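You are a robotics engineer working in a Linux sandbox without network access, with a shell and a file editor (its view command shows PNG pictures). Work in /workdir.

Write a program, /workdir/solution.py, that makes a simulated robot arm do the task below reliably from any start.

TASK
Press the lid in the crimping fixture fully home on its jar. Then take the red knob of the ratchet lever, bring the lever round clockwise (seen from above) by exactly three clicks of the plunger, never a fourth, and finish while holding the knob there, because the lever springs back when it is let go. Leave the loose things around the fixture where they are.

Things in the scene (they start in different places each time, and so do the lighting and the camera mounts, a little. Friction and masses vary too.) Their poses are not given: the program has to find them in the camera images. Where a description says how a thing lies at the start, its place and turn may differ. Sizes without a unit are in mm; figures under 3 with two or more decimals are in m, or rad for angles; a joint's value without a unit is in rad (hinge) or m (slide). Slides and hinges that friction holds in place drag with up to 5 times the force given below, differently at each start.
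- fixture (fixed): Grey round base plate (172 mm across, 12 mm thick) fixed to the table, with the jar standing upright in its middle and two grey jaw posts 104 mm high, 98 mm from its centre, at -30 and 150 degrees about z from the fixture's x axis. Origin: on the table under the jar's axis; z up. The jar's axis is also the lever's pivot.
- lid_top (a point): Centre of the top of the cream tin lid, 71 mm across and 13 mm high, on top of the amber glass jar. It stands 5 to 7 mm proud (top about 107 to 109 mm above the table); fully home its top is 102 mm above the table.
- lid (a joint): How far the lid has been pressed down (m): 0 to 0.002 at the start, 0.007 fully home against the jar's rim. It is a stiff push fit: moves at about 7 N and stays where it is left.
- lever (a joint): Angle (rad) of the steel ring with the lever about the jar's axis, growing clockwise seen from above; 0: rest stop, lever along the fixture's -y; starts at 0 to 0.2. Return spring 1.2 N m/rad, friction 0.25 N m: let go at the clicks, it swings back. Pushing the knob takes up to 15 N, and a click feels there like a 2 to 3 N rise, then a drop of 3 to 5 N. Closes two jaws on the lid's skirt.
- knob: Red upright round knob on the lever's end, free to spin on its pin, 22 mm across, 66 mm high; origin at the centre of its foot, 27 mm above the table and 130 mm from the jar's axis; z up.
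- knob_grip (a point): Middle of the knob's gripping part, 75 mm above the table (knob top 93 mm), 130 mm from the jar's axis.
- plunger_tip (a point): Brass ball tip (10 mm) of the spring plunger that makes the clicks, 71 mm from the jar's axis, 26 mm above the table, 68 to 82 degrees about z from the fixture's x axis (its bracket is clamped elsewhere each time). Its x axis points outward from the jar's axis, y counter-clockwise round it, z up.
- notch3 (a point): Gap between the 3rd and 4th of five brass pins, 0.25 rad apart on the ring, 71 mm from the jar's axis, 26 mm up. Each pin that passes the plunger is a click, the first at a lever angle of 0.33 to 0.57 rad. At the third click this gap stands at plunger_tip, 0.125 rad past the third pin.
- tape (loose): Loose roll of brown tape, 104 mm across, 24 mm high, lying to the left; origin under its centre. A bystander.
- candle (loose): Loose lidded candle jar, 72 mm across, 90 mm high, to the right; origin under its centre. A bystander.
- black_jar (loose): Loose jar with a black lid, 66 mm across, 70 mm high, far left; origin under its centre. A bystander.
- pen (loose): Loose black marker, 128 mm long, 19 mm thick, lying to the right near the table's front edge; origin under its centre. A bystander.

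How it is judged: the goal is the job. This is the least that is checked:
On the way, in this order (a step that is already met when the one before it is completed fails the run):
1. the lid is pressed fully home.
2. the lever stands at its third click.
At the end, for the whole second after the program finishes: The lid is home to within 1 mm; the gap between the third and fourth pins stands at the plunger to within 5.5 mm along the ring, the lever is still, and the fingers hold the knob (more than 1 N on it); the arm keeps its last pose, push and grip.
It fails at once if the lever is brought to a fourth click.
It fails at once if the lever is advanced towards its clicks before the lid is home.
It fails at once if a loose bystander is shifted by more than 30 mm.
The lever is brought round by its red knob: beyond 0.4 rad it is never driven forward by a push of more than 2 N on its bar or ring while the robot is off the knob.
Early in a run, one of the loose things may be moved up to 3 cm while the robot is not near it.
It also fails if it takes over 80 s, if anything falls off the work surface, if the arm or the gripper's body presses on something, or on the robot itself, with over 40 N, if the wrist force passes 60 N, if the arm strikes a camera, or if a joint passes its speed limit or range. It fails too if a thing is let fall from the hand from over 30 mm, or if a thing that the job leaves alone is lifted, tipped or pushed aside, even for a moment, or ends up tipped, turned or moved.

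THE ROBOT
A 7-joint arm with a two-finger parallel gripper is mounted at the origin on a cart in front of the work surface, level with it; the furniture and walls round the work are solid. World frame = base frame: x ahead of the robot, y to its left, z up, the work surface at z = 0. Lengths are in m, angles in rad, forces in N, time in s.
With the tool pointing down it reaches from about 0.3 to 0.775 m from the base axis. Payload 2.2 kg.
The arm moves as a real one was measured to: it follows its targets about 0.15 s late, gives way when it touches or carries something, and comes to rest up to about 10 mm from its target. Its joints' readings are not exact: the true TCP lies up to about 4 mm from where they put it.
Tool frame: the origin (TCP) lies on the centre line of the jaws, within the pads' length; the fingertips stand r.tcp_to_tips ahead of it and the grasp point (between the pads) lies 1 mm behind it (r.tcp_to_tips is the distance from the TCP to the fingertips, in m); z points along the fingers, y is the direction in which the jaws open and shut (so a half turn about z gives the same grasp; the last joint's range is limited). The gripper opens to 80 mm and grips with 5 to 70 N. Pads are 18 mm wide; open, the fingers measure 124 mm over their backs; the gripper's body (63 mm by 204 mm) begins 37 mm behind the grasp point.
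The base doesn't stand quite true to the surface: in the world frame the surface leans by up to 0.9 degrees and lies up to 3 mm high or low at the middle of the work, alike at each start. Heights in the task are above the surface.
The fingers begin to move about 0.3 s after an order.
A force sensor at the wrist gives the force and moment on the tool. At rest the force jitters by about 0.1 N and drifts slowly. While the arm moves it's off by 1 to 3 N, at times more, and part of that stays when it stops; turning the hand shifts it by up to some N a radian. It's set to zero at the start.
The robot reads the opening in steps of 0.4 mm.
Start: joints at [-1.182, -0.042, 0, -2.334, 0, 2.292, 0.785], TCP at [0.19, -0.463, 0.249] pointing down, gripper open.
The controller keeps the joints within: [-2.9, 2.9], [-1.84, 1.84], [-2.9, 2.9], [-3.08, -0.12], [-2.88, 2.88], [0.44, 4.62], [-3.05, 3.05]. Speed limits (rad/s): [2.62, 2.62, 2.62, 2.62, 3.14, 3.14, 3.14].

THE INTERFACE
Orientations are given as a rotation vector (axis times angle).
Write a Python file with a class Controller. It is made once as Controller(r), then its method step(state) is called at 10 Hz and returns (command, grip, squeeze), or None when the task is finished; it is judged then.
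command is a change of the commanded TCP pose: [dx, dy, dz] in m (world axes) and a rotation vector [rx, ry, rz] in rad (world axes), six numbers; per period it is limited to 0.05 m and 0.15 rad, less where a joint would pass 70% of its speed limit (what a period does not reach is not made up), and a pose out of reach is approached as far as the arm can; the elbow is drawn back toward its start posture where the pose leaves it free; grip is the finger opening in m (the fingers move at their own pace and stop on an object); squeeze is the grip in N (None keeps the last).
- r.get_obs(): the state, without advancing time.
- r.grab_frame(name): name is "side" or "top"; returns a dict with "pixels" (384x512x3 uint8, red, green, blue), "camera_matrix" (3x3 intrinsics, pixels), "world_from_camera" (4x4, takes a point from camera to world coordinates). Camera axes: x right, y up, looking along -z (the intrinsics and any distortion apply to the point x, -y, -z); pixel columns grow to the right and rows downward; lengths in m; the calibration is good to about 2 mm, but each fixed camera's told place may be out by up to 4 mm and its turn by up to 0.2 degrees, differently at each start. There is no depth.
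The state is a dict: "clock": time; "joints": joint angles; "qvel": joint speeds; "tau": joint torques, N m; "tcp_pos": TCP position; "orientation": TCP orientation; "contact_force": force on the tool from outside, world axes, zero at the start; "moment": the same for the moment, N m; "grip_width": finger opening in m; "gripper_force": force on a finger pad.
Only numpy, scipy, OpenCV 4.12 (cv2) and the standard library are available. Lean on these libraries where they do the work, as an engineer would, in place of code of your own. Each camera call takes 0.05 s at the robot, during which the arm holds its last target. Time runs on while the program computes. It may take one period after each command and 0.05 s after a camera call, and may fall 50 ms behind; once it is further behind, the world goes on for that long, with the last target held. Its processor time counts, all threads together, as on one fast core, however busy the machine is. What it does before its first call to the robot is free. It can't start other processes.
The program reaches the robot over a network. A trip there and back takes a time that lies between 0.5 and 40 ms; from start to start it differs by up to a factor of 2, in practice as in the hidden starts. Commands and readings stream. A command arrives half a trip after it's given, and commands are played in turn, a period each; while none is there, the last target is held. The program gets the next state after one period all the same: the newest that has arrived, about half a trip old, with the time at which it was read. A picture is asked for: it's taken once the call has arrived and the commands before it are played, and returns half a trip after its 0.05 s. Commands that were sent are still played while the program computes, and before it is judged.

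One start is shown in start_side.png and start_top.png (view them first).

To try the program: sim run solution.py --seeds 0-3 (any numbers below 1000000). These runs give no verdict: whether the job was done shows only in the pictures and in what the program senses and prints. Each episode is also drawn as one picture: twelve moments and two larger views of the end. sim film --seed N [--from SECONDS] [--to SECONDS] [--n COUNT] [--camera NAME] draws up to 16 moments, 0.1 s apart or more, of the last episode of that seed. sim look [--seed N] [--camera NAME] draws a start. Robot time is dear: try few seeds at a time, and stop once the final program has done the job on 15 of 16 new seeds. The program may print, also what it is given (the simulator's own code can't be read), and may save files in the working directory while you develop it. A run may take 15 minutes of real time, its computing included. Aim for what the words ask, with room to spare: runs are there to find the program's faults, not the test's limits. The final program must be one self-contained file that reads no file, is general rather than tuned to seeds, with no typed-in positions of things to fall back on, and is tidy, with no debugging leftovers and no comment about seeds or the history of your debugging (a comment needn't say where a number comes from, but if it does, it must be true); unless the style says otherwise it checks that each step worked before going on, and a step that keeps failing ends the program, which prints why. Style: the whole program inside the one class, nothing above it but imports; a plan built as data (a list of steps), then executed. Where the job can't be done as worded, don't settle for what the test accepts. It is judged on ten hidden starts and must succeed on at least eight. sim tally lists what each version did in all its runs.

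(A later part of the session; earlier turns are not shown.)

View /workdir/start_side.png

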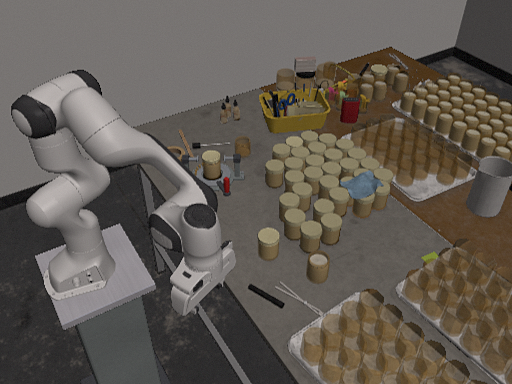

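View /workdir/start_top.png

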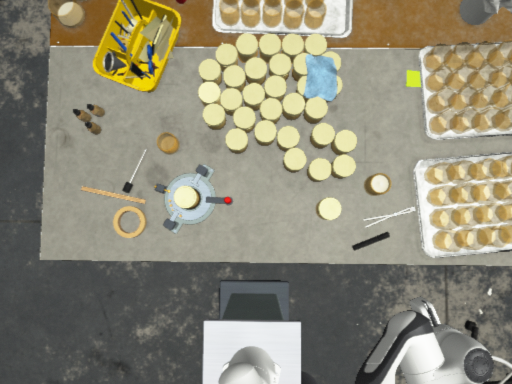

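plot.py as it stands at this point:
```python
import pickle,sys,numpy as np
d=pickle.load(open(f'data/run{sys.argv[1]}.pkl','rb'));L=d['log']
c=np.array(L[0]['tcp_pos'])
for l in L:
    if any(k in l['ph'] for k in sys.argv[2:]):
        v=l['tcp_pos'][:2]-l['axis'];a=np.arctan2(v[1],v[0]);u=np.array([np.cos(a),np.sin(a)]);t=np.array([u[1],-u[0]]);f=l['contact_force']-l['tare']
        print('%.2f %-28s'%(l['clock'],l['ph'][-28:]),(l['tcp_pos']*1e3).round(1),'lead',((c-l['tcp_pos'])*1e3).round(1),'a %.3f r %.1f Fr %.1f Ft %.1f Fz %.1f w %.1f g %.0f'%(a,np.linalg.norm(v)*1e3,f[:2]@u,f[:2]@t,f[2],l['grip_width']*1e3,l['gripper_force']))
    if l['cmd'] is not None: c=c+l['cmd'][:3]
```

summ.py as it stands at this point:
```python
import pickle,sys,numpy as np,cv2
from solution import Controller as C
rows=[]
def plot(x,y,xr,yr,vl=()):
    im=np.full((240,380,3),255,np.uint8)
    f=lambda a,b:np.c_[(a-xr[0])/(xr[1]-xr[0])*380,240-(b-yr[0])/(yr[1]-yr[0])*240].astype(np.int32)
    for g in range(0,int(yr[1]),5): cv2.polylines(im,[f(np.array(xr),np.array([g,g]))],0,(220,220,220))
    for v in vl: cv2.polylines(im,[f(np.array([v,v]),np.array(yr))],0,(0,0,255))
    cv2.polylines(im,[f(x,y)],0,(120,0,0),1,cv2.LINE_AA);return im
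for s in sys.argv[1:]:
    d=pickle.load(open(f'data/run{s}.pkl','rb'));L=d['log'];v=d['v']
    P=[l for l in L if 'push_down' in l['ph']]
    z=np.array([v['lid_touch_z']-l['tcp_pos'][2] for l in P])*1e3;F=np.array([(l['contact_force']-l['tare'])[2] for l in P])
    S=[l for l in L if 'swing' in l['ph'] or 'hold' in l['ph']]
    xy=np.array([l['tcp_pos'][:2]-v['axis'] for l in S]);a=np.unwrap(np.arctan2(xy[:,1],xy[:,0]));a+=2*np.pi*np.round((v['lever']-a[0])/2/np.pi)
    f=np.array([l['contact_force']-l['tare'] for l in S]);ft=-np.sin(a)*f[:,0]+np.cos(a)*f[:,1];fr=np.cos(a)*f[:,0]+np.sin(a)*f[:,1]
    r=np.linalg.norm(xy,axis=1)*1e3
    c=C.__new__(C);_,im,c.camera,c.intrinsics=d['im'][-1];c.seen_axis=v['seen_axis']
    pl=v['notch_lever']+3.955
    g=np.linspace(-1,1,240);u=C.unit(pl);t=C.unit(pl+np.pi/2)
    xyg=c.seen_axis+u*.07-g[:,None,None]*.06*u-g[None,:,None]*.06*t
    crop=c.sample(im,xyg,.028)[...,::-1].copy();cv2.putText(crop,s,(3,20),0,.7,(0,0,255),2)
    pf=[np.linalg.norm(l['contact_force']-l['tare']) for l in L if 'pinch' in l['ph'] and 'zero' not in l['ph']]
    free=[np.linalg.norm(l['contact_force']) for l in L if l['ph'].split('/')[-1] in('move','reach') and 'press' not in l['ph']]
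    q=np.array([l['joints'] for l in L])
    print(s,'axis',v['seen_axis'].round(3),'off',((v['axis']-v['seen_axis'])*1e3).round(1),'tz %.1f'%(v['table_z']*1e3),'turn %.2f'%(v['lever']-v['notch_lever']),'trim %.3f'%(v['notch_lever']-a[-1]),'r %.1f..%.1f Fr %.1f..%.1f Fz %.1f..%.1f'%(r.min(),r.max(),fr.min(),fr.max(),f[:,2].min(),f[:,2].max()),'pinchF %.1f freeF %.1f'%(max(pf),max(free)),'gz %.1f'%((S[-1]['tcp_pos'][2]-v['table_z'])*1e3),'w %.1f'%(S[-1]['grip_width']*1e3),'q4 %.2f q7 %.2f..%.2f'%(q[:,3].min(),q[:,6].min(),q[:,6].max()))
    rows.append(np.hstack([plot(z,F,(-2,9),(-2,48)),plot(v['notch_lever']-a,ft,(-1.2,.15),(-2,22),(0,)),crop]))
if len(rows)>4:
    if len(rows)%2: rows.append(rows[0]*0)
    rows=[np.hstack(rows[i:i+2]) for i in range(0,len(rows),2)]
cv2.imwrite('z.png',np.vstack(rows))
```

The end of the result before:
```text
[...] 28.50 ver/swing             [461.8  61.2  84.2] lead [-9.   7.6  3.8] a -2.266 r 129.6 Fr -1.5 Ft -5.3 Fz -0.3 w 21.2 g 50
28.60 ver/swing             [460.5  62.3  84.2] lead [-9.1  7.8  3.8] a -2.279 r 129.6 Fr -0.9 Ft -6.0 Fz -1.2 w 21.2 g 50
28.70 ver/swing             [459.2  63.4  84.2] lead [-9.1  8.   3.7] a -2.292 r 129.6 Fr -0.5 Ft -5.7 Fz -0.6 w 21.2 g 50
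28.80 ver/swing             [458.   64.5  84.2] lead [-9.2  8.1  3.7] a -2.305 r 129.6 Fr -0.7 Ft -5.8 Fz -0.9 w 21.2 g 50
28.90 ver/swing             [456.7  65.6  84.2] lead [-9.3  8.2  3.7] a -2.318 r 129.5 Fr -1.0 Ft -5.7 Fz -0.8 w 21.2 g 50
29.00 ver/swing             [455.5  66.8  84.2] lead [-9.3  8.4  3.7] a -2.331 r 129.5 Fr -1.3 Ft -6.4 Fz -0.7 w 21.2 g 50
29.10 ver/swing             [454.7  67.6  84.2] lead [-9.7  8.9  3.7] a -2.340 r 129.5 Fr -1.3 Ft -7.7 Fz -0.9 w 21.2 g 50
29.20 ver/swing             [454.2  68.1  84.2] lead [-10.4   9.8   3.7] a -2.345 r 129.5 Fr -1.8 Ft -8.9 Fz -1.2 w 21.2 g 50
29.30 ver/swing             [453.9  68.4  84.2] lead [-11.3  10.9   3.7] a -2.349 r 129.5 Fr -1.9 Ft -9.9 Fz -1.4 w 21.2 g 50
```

```bash
cd /workdir; python3 plot.py 104 turn hold | cut -c1-6,14-200 | sed -n '32,200p' | awk 'NR%2'; python3 plot.py 102 feel take turn| awk '{print}' | cut -c1-6,14-200 | awk 'NR>40 && NR%3==0'; python3 - <<'E'
import pickle,cv2,numpy as np
o=[]
for s in(103,102,104):
    d=pickle.load(open(f'data/run{s}.pkl','rb'))
    o.append(np.hstack([cv2.resize(d['im'][k][1][100:280,130:350,::-1],None,fx=3,fy=3,interpolation=cv2.INTER_CUBIC) for k in(0,1,-1)]))
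cv2.imwrite('z.png',np.vstack(o))
E
```

View /workdir/z.png

```text
29.30 ver/swing             [453.9  68.4  84.2] lead [-11.3  10.9   3.7] a -2.349 r 129.5 Fr -1.9 Ft -9.9 Fz -1.4 w 21.2 g 50
29.50 ver/swing             [452.6  69.8  84.2] lead [-12.4  12.3   3.7] a -2.363 r 129.5 Fr -0.8 Ft -11.2 Fz -1.3 w 21.2 g 50
29.70 ver/swing             [450.2  72.2  84.3] lead [-12.4  12.6   3.7] a -2.390 r 129.5 Fr -2.4 Ft -8.4 Fz -2.4 w 21.2 g 50
29.90 ver/swing             [445.4  77.7  84.3] lead [-9.7 10.   3.6] a -2.446 r 129.5 Fr -2.1 Ft -7.0 Fz -0.6 w 21.2 g 50
30.10 ver/swing             [442.4  81.5  84.3] lead [-8.7  9.3  3.6] a -2.483 r 129.5 Fr -1.6 Ft -6.6 Fz -0.4 w 21.2 g 50
30.30 ver/swing             [441.   83.3  84.4] lead [-9.3 10.6  3.6] a -2.501 r 129.4 Fr -1.5 Ft -7.6 Fz -0.6 w 21.2 g 50
30.50 ver/swing             [439.2  85.8  84.4] lead [-9.4 11.2  3.5] a -2.525 r 129.4 Fr -1.7 Ft -8.0 Fz -0.8 w 21.2 g 50
30.70 ver/swing             [437.2  88.8  84.4] lead [-9.2 11.4  3.5] a -2.553 r 129.4 Fr -1.1 Ft -8.1 Fz -0.3 w 21.2 g 50
30.90 ver/swing             [435.4  91.6  84.5] lead [-9.2 11.8  3.5] a -2.578 r 129.4 Fr -1.8 Ft -8.6 Fz -0.6 w 21.2 g 50
31.10 ver/swing             [434.   93.8  84.5] lead [-9.5 12.8  3.5] a -2.598 r 129.4 Fr -1.4 Ft -9.6 Fz -0.8 w 21.2 g 50
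31.30 ver/swing             [433.5  94.7  84.5] lead [-10.7  15.2   3.5] a -2.606 r 129.4 Fr -1.8 Ft -12.9 Fz -0.9 w 21.2 g 50
31.50 ver/swing             [432.4  96.6  84.5] lead [-11.2  16.5   3.4] a -2.624 r 129.4 Fr -1.7 Ft -14.4 Fz -1.3 w 21.2 g 50
31.70 ver/swing             [430.5 100.   84.5] lead [-10.7  16.5   3.4] a -2.654 r 129.4 Fr -2.5 Ft -9.4 Fz -0.7 w 21.2 g 50
31.90 ver/swing             [427.3 106.3  84.6] lead [-8.8 13.6  3.3] a -2.708 r 129.4 Fr -2.5 Ft -8.1 Fz -0.3 w 21.2 g 50
32.10 ver/swing             [425.7 110.1  84.6] lead [-8.2 13.3  3.3] a -2.740 r 129.4 Fr -1.8 Ft -9.3 Fz 0.4 w 21.2 g 50
32.30 ver/swing             [424.8 112.3  84.7] lead [-8.4 14.6  3.3] a -2.758 r 129.4 Fr -0.7 Ft -10.7 Fz 0.6 w 21.2 g 50
32.50 ver/swing             [423.6 115.2  84.7] lead [-8.5 15.1  3.2] a -2.783 r 129.4 Fr -1.2 Ft -9.8 Fz 0.5 w 21.2 g 50
32.70 ver/swing             [422.4 118.7  84.7] lead [-8.2 15.2  3.2] a -2.811 r 129.4 Fr -1.4 Ft -10.9 Fz 0.7 w 21.2 g 50
32.90 ver/swing             [421.4 121.7  84.8] lead [-8.1 15.7  3.2] a -2.836 r 129.4 Fr -1.3 Ft -10.9 Fz 0.8 w 21.2 g 50
33.10 ver/swing             [420.6 124.3  84.8] lead [-8.1 16.7  3.2] a -2.856 r 129.4 Fr -1.1 Ft -13.2 Fz 0.9 w 21.2 g 50
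33.30 ver/swing             [420.3 125.1  84.8] lead [-8.6 19.5  3.1] a -2.863 r 129.4 Fr -1.1 Ft -14.0 Fz 1.2 w 21.2 g 50
33.50 ver/swing             [419.8 126.9  84.8] lead [-8.9 21.2  3.1] a -2.878 r 129.5 Fr -1.1 Ft -16.8 Fz 0.8 w 21.2 g 50
33.70 ver/swing             [418.4 131.8  84.9] lead [-8.1 20.   3.1] a -2.917 r 129.7 Fr -4.7 Ft -13.1 Fz -1.5 w 21.2 g 50
33.90 ver/swing             [417.  137.7  85.1] lead [-6.2 17.5  2.8] a -2.964 r 129.8 Fr -9.6 Ft -10.3 Fz -8.9 w 21.2 g 50
34.10 ver/swing             [416.6 140.3  85.2] lead [-4.3 17.3  2.7] a -2.984 r 129.8 Fr -7.7 Ft -9.9 Fz -8.1 w 21.2 g 50
34.30 ver/swing             [416.4 142.4  85.2] lead [-2.8 16.7  2.7] a -3.000 r 129.7 Fr -6.8 Ft -10.7 Fz -7.5 w 21.2 g 50
34.50 ver/swing             [416.4 142.8  85.2] lead [-1.7 17.3  2.7] a -3.003 r 129.6 Fr -5.3 Ft -11.6 Fz -6.5 w 21.2 g 50
34.70 ver/swing             [416.4 143.2  85.2] lead [-0.8 17.8  2.7] a -3.006 r 129.5 Fr -3.8 Ft -11.8 Fz -6.2 w 21.2 g 50
34.90 ver/swing             [416.5 143.5  85.3] lead [-0.2 18.4  2.7] a -3.008 r 129.5 Fr -3.1 Ft -11.8 Fz -5.8 w 21.2 g 50
35.10 ver/swing             [416.5 143.8  85.3] lead [ 0.2 19.   2.7] a -3.011 r 129.4 Fr -2.6 Ft -12.0 Fz -5.4 w 21.2 g 50
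35.30 ver/swing             [416.4 144.   85.3] lead [ 0.6 19.5  2.7] a -3.013 r 129.4 Fr -2.1 Ft -12.1 Fz -5.5 w 21.2 g 50
35.50 notch/notch_miss/wait [416.4 144.5  85.3] lead [ 0.9 19.8  2.7] a -3.017 r 129.4 Fr -1.9 Ft -12.3 Fz -5.1 w 21.2 g 50
35.70 notch/notch_miss/wait [416.4 145.   85.3] lead [ 1.  19.4  2.6] a -3.020 r 129.4 Fr -1.4 Ft -12.6 Fz -5.2 w 21.2 g 50
35.90 notch/notch_miss/wait [416.4 145.   85.3] lead [ 1.  19.4  2.6] a -3.020 r 129.4 Fr -1.3 Ft -12.3 Fz -5.1 w 21.2 g 50
36.10 _notch/swing          [416.4 145.   85.3] lead [ 1.  19.4  2.6] a -3.020 r 129.4 Fr -1.6 Ft -12.2 Fz -4.9 w 21.2 g 50
36.41 _notch/swing          [416.4 145.1  85.3] lead [ 1.1 20.9  2.6] a -3.021 r 129.4 Fr -1.2 Ft -12.5 Fz -5.0 w 21.2 g 50
36.61 _notch/swing          [416.2 146.4  85.3] lead [ 1.3 21.1  2.6] a -3.031 r 129.4 Fr -1.1 Ft -13.1 Fz -4.4 w 21.2 g 50
36.81 _notch/swing          [416.1 147.8  85.3] lead [ 1.6 20.9  2.6] a -3.042 r 129.4 Fr -0.7 Ft -12.8 Fz -4.5 w 21.2 g 50
37.01 _notch/swing          [416.  148.6  85.3] lead [ 1.8 20.8  2.6] a -3.048 r 129.4 Fr -1.0 Ft -12.4 Fz -4.1 w 21.2 g 50
37.21 _notch/swing          [415.9 149.3  85.3] lead [ 1.9 20.9  2.6] a -3.054 r 129.4 Fr -0.8 Ft -13.1 Fz -4.0 w 21.2 g 50
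37.41 notch/notch_miss/wait [415.8 150.   85.4] lead [ 2.  20.7  2.6] a -3.059 r 129.4 Fr -0.6 Ft -12.9 Fz -4.5 w 21.2 g 50
37.61 notch/notch_miss/wait [415.8 150.2  85.4] lead [ 2.1 20.4  2.6] a -3.061 r 129.4 Fr -0.4 Ft -12.4 Fz -4.0 w 21.2 g 50
37.81 notch/notch_miss/wait [415.8 150.2  85.4] lead [ 2.  20.4  2.6] a -3.061 r 129.4 Fr -0.6 Ft -12.8 Fz -4.3 w 21.2 g 50
38.11 _notch/wait           [415.8 150.2  85.4] lead [ 2.1 20.4  2.6] a -3.061 r 129.4 Fr -0.8 Ft -12.5 Fz -4.1 w 21.2 g 50
38.31 _notch/wait           [415.8 150.2  85.4] lead [ 2.  20.4  2.6] a -3.061 r 129.4 Fr -0.9 Ft -12.3 Fz -4.1 w 21.2 g 50
15.80 ob/reach/wait         [539.8  93.4  93.8] lead [ 7.1  3.9 -5.7] a -1.879 r 134.0 Fr -0.1 Ft -0.2 Fz -1.0 w 63.9 g 0
16.10 ob/reach              [541.4  93.7  89.1] lead [ 7.   4.1 -2. ] a -1.868 r 133.3 Fr 0.3 Ft -0.1 Fz 0.1 w 63.9 g 0
16.40 ob/reach              [543.6  94.5  89.2] lead [ 8.8  4.4 -6.1] a -1.854 r 131.8 Fr -0.1 Ft -0.0 Fz 0.5 w 63.9 g 0
16.70 ob/pinch/zero_force   [546.9  95.2  84.5] lead [ 7.4  4.2 -4. ] a -1.831 r 130.3 Fr -0.0 Ft 0.3 Fz 0.2 w 63.9 g 0
17.00 ob/pinch              [548.5  95.5  83.2] lead [ 5.9  3.8 -2.8] a -1.820 r 129.6 Fr -0.0 Ft 0.2 Fz -0.0 w 63.9 g 0
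17.30 ob/pinch              [548.5  95.6  83.3] lead [ 5.8  3.8 -2.8] a -1.820 r 129.5 Fr -0.3 Ft 0.0 Fz 0.1 w 63.9 g 0
17.60 ob/pinch              [548.5  95.6  83.3] lead [ 5.8  3.7 -2.8] a -1.820 r 129.5 Fr -0.1 Ft -0.1 Fz 0.2 w 38.2 g 0
17.90 ob/pinch              [549.5  90.3  83.3] lead [ 4.3  7.2 -2.8] a -1.803 r 134.5 Fr 3.1 Ft -0.6 Fz 1.3 w 21.5 g 25
18.20 ob/pinch              [549.5  90.2  83.3] lead [ 4.1  6.2 -2.8] a -1.803 r 134.5 Fr 2.7 Ft 0.2 Fz 0.8 w 21.5 g 25
18.50 ob/pinch              [549.5  90.2  83.3] lead [ 3.8  5.4 -2.8] a -1.803 r 134.5 Fr 1.9 Ft 0.1 Fz 0.9 w 21.5 g 25
18.80 ob/open_hand          [549.5  90.1  83.3] lead [ 3.7  4.9 -2.8] a -1.802 r 130.0 Fr 1.7 Ft 0.4 Fz 0.7 w 21.5 g 25
19.10 ob/open_hand          [549.5  90.1  83.3] lead [ 3.7  4.9 -2.8] a -1.802 r 130.1 Fr 1.6 Ft 0.4 Fz 0.7 w 21.5 g 25
19.40 ob/open_hand          [549.1  92.2  83.2] lead [ 4.1  2.9 -2.8] a -1.808 r 128.1 Fr -0.1 Ft 0.1 Fz 0.0 w 46.9 g 0
19.70 ob/move               [549.2  91.9  83.2] lead [ 4.   3.2 -1.6] a -1.807 r 128.4 Fr -0.2 Ft -0.0 Fz 0.2 w 63.9 g 0
20.00 ob/move               [550.8  92.2  84.4] lead [2.4 2.8 8.9] a -1.796 r 127.8 Fr -0.2 Ft -0.2 Fz -0.1 w 63.9 g 0
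20.30 ob/move               [555.7  92.9  92.7] lead [-2.5  2.1  4.8] a -1.759 r 126.1 Fr -0.3 Ft -0.1 Fz 0.2 w 63.9 g 0
20.60 ob/move               [556.   93.7  93.7] lead [-2.8  1.3  3.7] a -1.758 r 125.2 Fr -0.2 Ft -0.1 Fz 0.4 w 63.9 g 0
20.90 ob/move               [555.4  94.7  93.7] lead [-2.2  0.2  3.8] a -1.764 r 124.3 Fr 0.4 Ft 0.6 Fz -0.3 w 63.9 g 0
21.20 ob/move               [554.1  95.   93.7] lead [-0.9  0.   3.8] a -1.775 r 124.3 Fr 1.0 Ft -0.7 Fz -0.3 w 63.9 g 0
21.50 ob/move               [553.1  94.9  94.8] lead [0.1 0.1 2.7] a -1.782 r 124.6 Fr -1.1 Ft 0.5 Fz -0.3 w 63.9 g 0
21.80 ob/move               [552.5  94.9  96.2] lead [0.7 0.1 1.3] a -1.787 r 124.8 Fr -1.0 Ft -0.2 Fz 0.3 w 63.9 g 0
22.10 ob/move               [552.1  94.8  96.8] lead [1.  0.2 0.6] a -1.790 r 125.0 Fr -0.2 Ft 0.4 Fz 0.9 w 63.9 g 0
22.40 ob/reach/move         [552.1  94.7  96.9] lead [ 1.1  0.3 -3.7] a -1.790 r 125.0 Fr -0.0 Ft -0.3 Fz -0.2 w 63.9 g 0
22.70 ob/reach/move         [549.3  93.7  90.3] lead [ 3.8  1.2 -8.7] a -1.810 r 126.6 Fr -0.4 Ft -0.2 Fz -0.6 w 63.9 g 0
23.00 ob/reach              [547.6  92.6  82.7] lead [ 5.5  2.4 -2.2] a -1.820 r 128.1 Fr -0.5 Ft -0.1 Fz -0.1 w 63.9 g 0
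23.30 ob/reach              [548.2  92.   82.5] lead [ 3.5  1.8 -1. ] a -1.815 r 128.5 Fr -0.5 Ft -0.2 Fz 0.2 w 63.9 g 0
23.60 ob/reach              [549.8  91.8  82.3] lead [0.  1.3 0.5] a -1.802 r 128.3 Fr 0.1 Ft -0.1 Fz 0.1 w 63.9 g 0
23.90 ob/reach              [549.2  91.4  80.2] lead [-2.   1.2  4.5] a -1.806 r 128.9 Fr -0.1 Ft 0.2 Fz 0.2 w 63.9 g 0
24.20 ob/reach              [548.1  90.9  81.7] lead [-3.   1.6  6. ] a -1.814 r 129.6 Fr 0.0 Ft 0.2 Fz 0.4 w 63.9 g 0
24.50 ob/pinch/zero_force   [546.1  90.8  84.8] lead [-1.8  1.7  3.8] a -1.829 r 130.2 Fr -0.2 Ft -0.3 Fz -0.0 w 63.9 g 0
24.80 ob/pinch              [545.6  90.7  84.8] lead [-1.3  1.8  3.8] a -1.832 r 130.4 Fr 0.1 Ft -0.1 Fz -0.1 w 63.9 g 0
25.10 ob/pinch              [545.7  90.8  84.7] lead [-1.3  1.8  3.9] a -1.832 r 130.4 Fr -0.2 Ft 0.0 Fz 0.1 w 57.8 g 0
25.40 ob/pinch              [545.7  90.7  84.6] lead [-1.3  1.8  4. ] a -1.831 r 130.4 Fr -0.2 Ft -0.0 Fz 0.2 w 28.4 g 0
25.70 ob/pinch              [545.7  90.8  84.6] lead [-1.3  1.8  3.9] a -1.832 r 130.4 Fr -0.3 Ft 0.1 Fz 0.0 w 21.2 g 50
26.00 ob/pinch              [545.7  90.8  84.7] lead [-1.4  1.8  3.9] a -1.831 r 130.4 Fr -0.1 Ft 0.0 Fz -0.3 w 21.2 g 50
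26.30 ob/pinch              [545.7  90.8  84.7] lead [-1.3  1.8  3.9] a -1.831 r 130.4 Fr -0.3 Ft 0.0 Fz 0.1 w 21.2 g 50
26.71 ver/swing             [545.7  90.8  84.6] lead [-3.1  2.2  3.9] a -1.826 r 130.0 Fr -0.0 Ft -0.1 Fz -0.1 w 21.2 g 50
27.01 ver/swing             [544.6  91.1  84.6] lead [-7.3  3.3  4. ] a -1.835 r 130.0 Fr -0.2 Ft -2.2 Fz -0.3 w 21.2 g 50
27.31 ver/swing             [539.7  92.5  84.6] lead [-7.6  3.4  3.9] a -1.874 r 130.0 Fr -0.4 Ft -3.0 Fz -0.4 w 21.2 g 50
27.61 ver/swing             [535.1  93.9  84.6] lead [-8.2  3.7  4. ] a -1.911 r 130.1 Fr -0.6 Ft -3.2 Fz -0.6 w 21.2 g 50
27.91 ver/swing             [530.2  95.8  84.6] lead [-8.4  4.   3.9] a -1.951 r 130.1 Fr -0.6 Ft -3.7 Fz -0.4 w 21.2 g 50
28.21 ver/swing             [525.5  97.7  84.7] lead [-8.6  4.4  3.9] a -1.990 r 130.1 Fr -0.9 Ft -2.9 Fz -0.8 w 21.2 g 50
28.51 ver/swing             [521.   99.8  84.7] lead [-9.   4.8  3.9] a -2.029 r 130.1 Fr -0.6 Ft -3.7 Fz -0.2 w 21.2 g 50
28.81 ver/swing             [516.5 102.1  84.7] lead [-9.3  5.2  3.9] a -2.067 r 130.2 Fr -0.8 Ft -4.3 Fz -0.9 w 21.2 g 50
29.11 ver/swing             [512.2 104.5  84.7] lead [-9.5  5.7  3.9] a -2.105 r 130.2 Fr -1.3 Ft -5.4 Fz -0.8 w 21.2 g 50
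29.41 ver/swing             [507.9 107.2  84.7] lead [-9.7  6.2  3.8] a -2.144 r 130.2 Fr -1.0 Ft -4.5 Fz -1.1 w 21.2 g 50
29.71 ver/swing             [503.7 109.9  84.8] lead [-9.9  6.6  3.8] a -2.183 r 130.2 Fr -0.9 Ft -5.8 Fz -1.1 w 21.2 g 50
30.01 ver/swing             [499.6 112.9  84.8] lead [-10.1   7.1   3.8] a -2.221 r 130.3 Fr -1.0 Ft -6.1 Fz -1.1 w 21.2 g 50
30.31 ver/swing             [496.  115.7  84.8] lead [-10.6   7.9   3.8] a -2.257 r 130.3 Fr -1.8 Ft -7.9 Fz -1.1 w 21.2 g 50
30.61 ver/swing             [494.4 117.   84.8] lead [-13.   10.4   3.8] a -2.272 r 130.3 Fr -0.7 Ft -9.3 Fz -1.0 w 21.2 g 50
30.91 ver/swing             [491.7 119.4  84.8] lead [-14.2  11.8   3.7] a -2.300 r 130.3 Fr -0.1 Ft -10.9 Fz -1.4 w 21.2 g 50
31.21 ver/swing             [484.  126.6  84.9] lead [-10.2   8.6   3.7] a -2.381 r 130.5 Fr -1.4 Ft -5.8 Fz -0.4 w 21.2 g 50
31.51 ver/swing             [481.1 129.9  85. ] lead [-10.6   9.7   3.6] a -2.415 r 130.4 Fr -1.9 Ft -7.2 Fz -0.7 w 21.2 g 50
31.81 ver/swing             [477.8 133.7  85. ] lead [-10.6  10.3   3.6] a -2.453 r 130.4 Fr -0.9 Ft -7.4 Fz -0.6 w 21.2 g 50
32.11 ver/swing             [474.7 137.5  85. ] lead [-10.6  11.    3.5] a -2.491 r 130.5 Fr -1.4 Ft -8.3 Fz -0.8 w 21.2 g 50
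32.41 ver/swing             [472.8 140.   85. ] lead [-11.6  13.1   3.5] a -2.515 r 130.5 Fr -1.2 Ft -11.0 Fz -0.8 w 21.2 g 50
32.71 ver/swing             [471.5 141.9  85. ] lead [-13.2  15.9   3.5] a -2.532 r 130.5 Fr -1.0 Ft -13.0 Fz -0.8 w 21.2 g 50
33.01 ver/swing             [467.  148.5  85.1] lead [-11.4  13.9   3.5] a -2.594 r 130.6 Fr -1.0 Ft -9.4 Fz -0.1 w 21.2 g 50
33.31 ver/swing             [463.2 155.2  85.2] lead [-9.9 12.3  3.4] a -2.652 r 130.7 Fr -1.2 Ft -9.2 Fz -0.8 w 21.2 g 50
33.61 ver/swing             [461.5 158.4  85.3] lead [-10.3  14.1   3.3] a -2.681 r 130.7 Fr -0.9 Ft -10.0 Fz -0.1 w 21.2 g 50
33.91 ver/swing             [459.2 163.3  85.3] lead [-10.1  14.3   3.3] a -2.722 r 130.7 Fr -1.2 Ft -10.1 Fz 0.3 w 21.2 g 50
34.21 ver/swing             [457.3 167.6  85.4] lead [-10.   15.1   3.2] a -2.758 r 130.8 Fr -1.9 Ft -11.5 Fz 0.6 w 21.2 g 50
34.51 ver/swing             [456.7 169.1  85.4] lead [-11.   19.    3.2] a -2.770 r 130.8 Fr -1.3 Ft -13.1 Fz 1.0 w 21.2 g 50
34.81 ver/swing             [455.6 171.8  85.4] lead [-11.6  21.4   3.2] a -2.792 r 130.8 Fr -1.7 Ft -13.3 Fz 0.7 w 21.2 g 50
35.11 ver/swing             [452.1 181.7  85.6] lead [-8.7 16.6  3. ] a -2.873 r 131.2 Fr -6.6 Ft -10.9 Fz -4.4 w 21.2 g 50
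35.41 ver/swing             [451.1 185.5  85.8] lead [-6.2 15.9  2.8] a -2.902 r 131.2 Fr -7.7 Ft -10.3 Fz -8.6 w 21.2 g 50
35.71 ver/swing             [451.1 186.2  85.8] lead [-4.3 16.9  2.8] a -2.908 r 131.0 Fr -6.2 Ft -11.4 Fz -7.3 w 21.2 g 50
36.01 ver/swing             [451.1 186.7  85.8] lead [-3.  18.   2.7] a -2.911 r 130.9 Fr -4.3 Ft -11.3 Fz -6.6 w 21.2 g 50
36.31 ver/swing             [451.1 187.   85.9] lead [-2.2 19.   2.7] a -2.914 r 130.8 Fr -3.0 Ft -11.9 Fz -5.8 w 21.2 g 50
36.61 ver/swing             [451.  187.6  85.9] lead [-1.7 19.8  2.7] a -2.918 r 130.8 Fr -2.1 Ft -12.4 Fz -5.4 w 21.2 g 50
```

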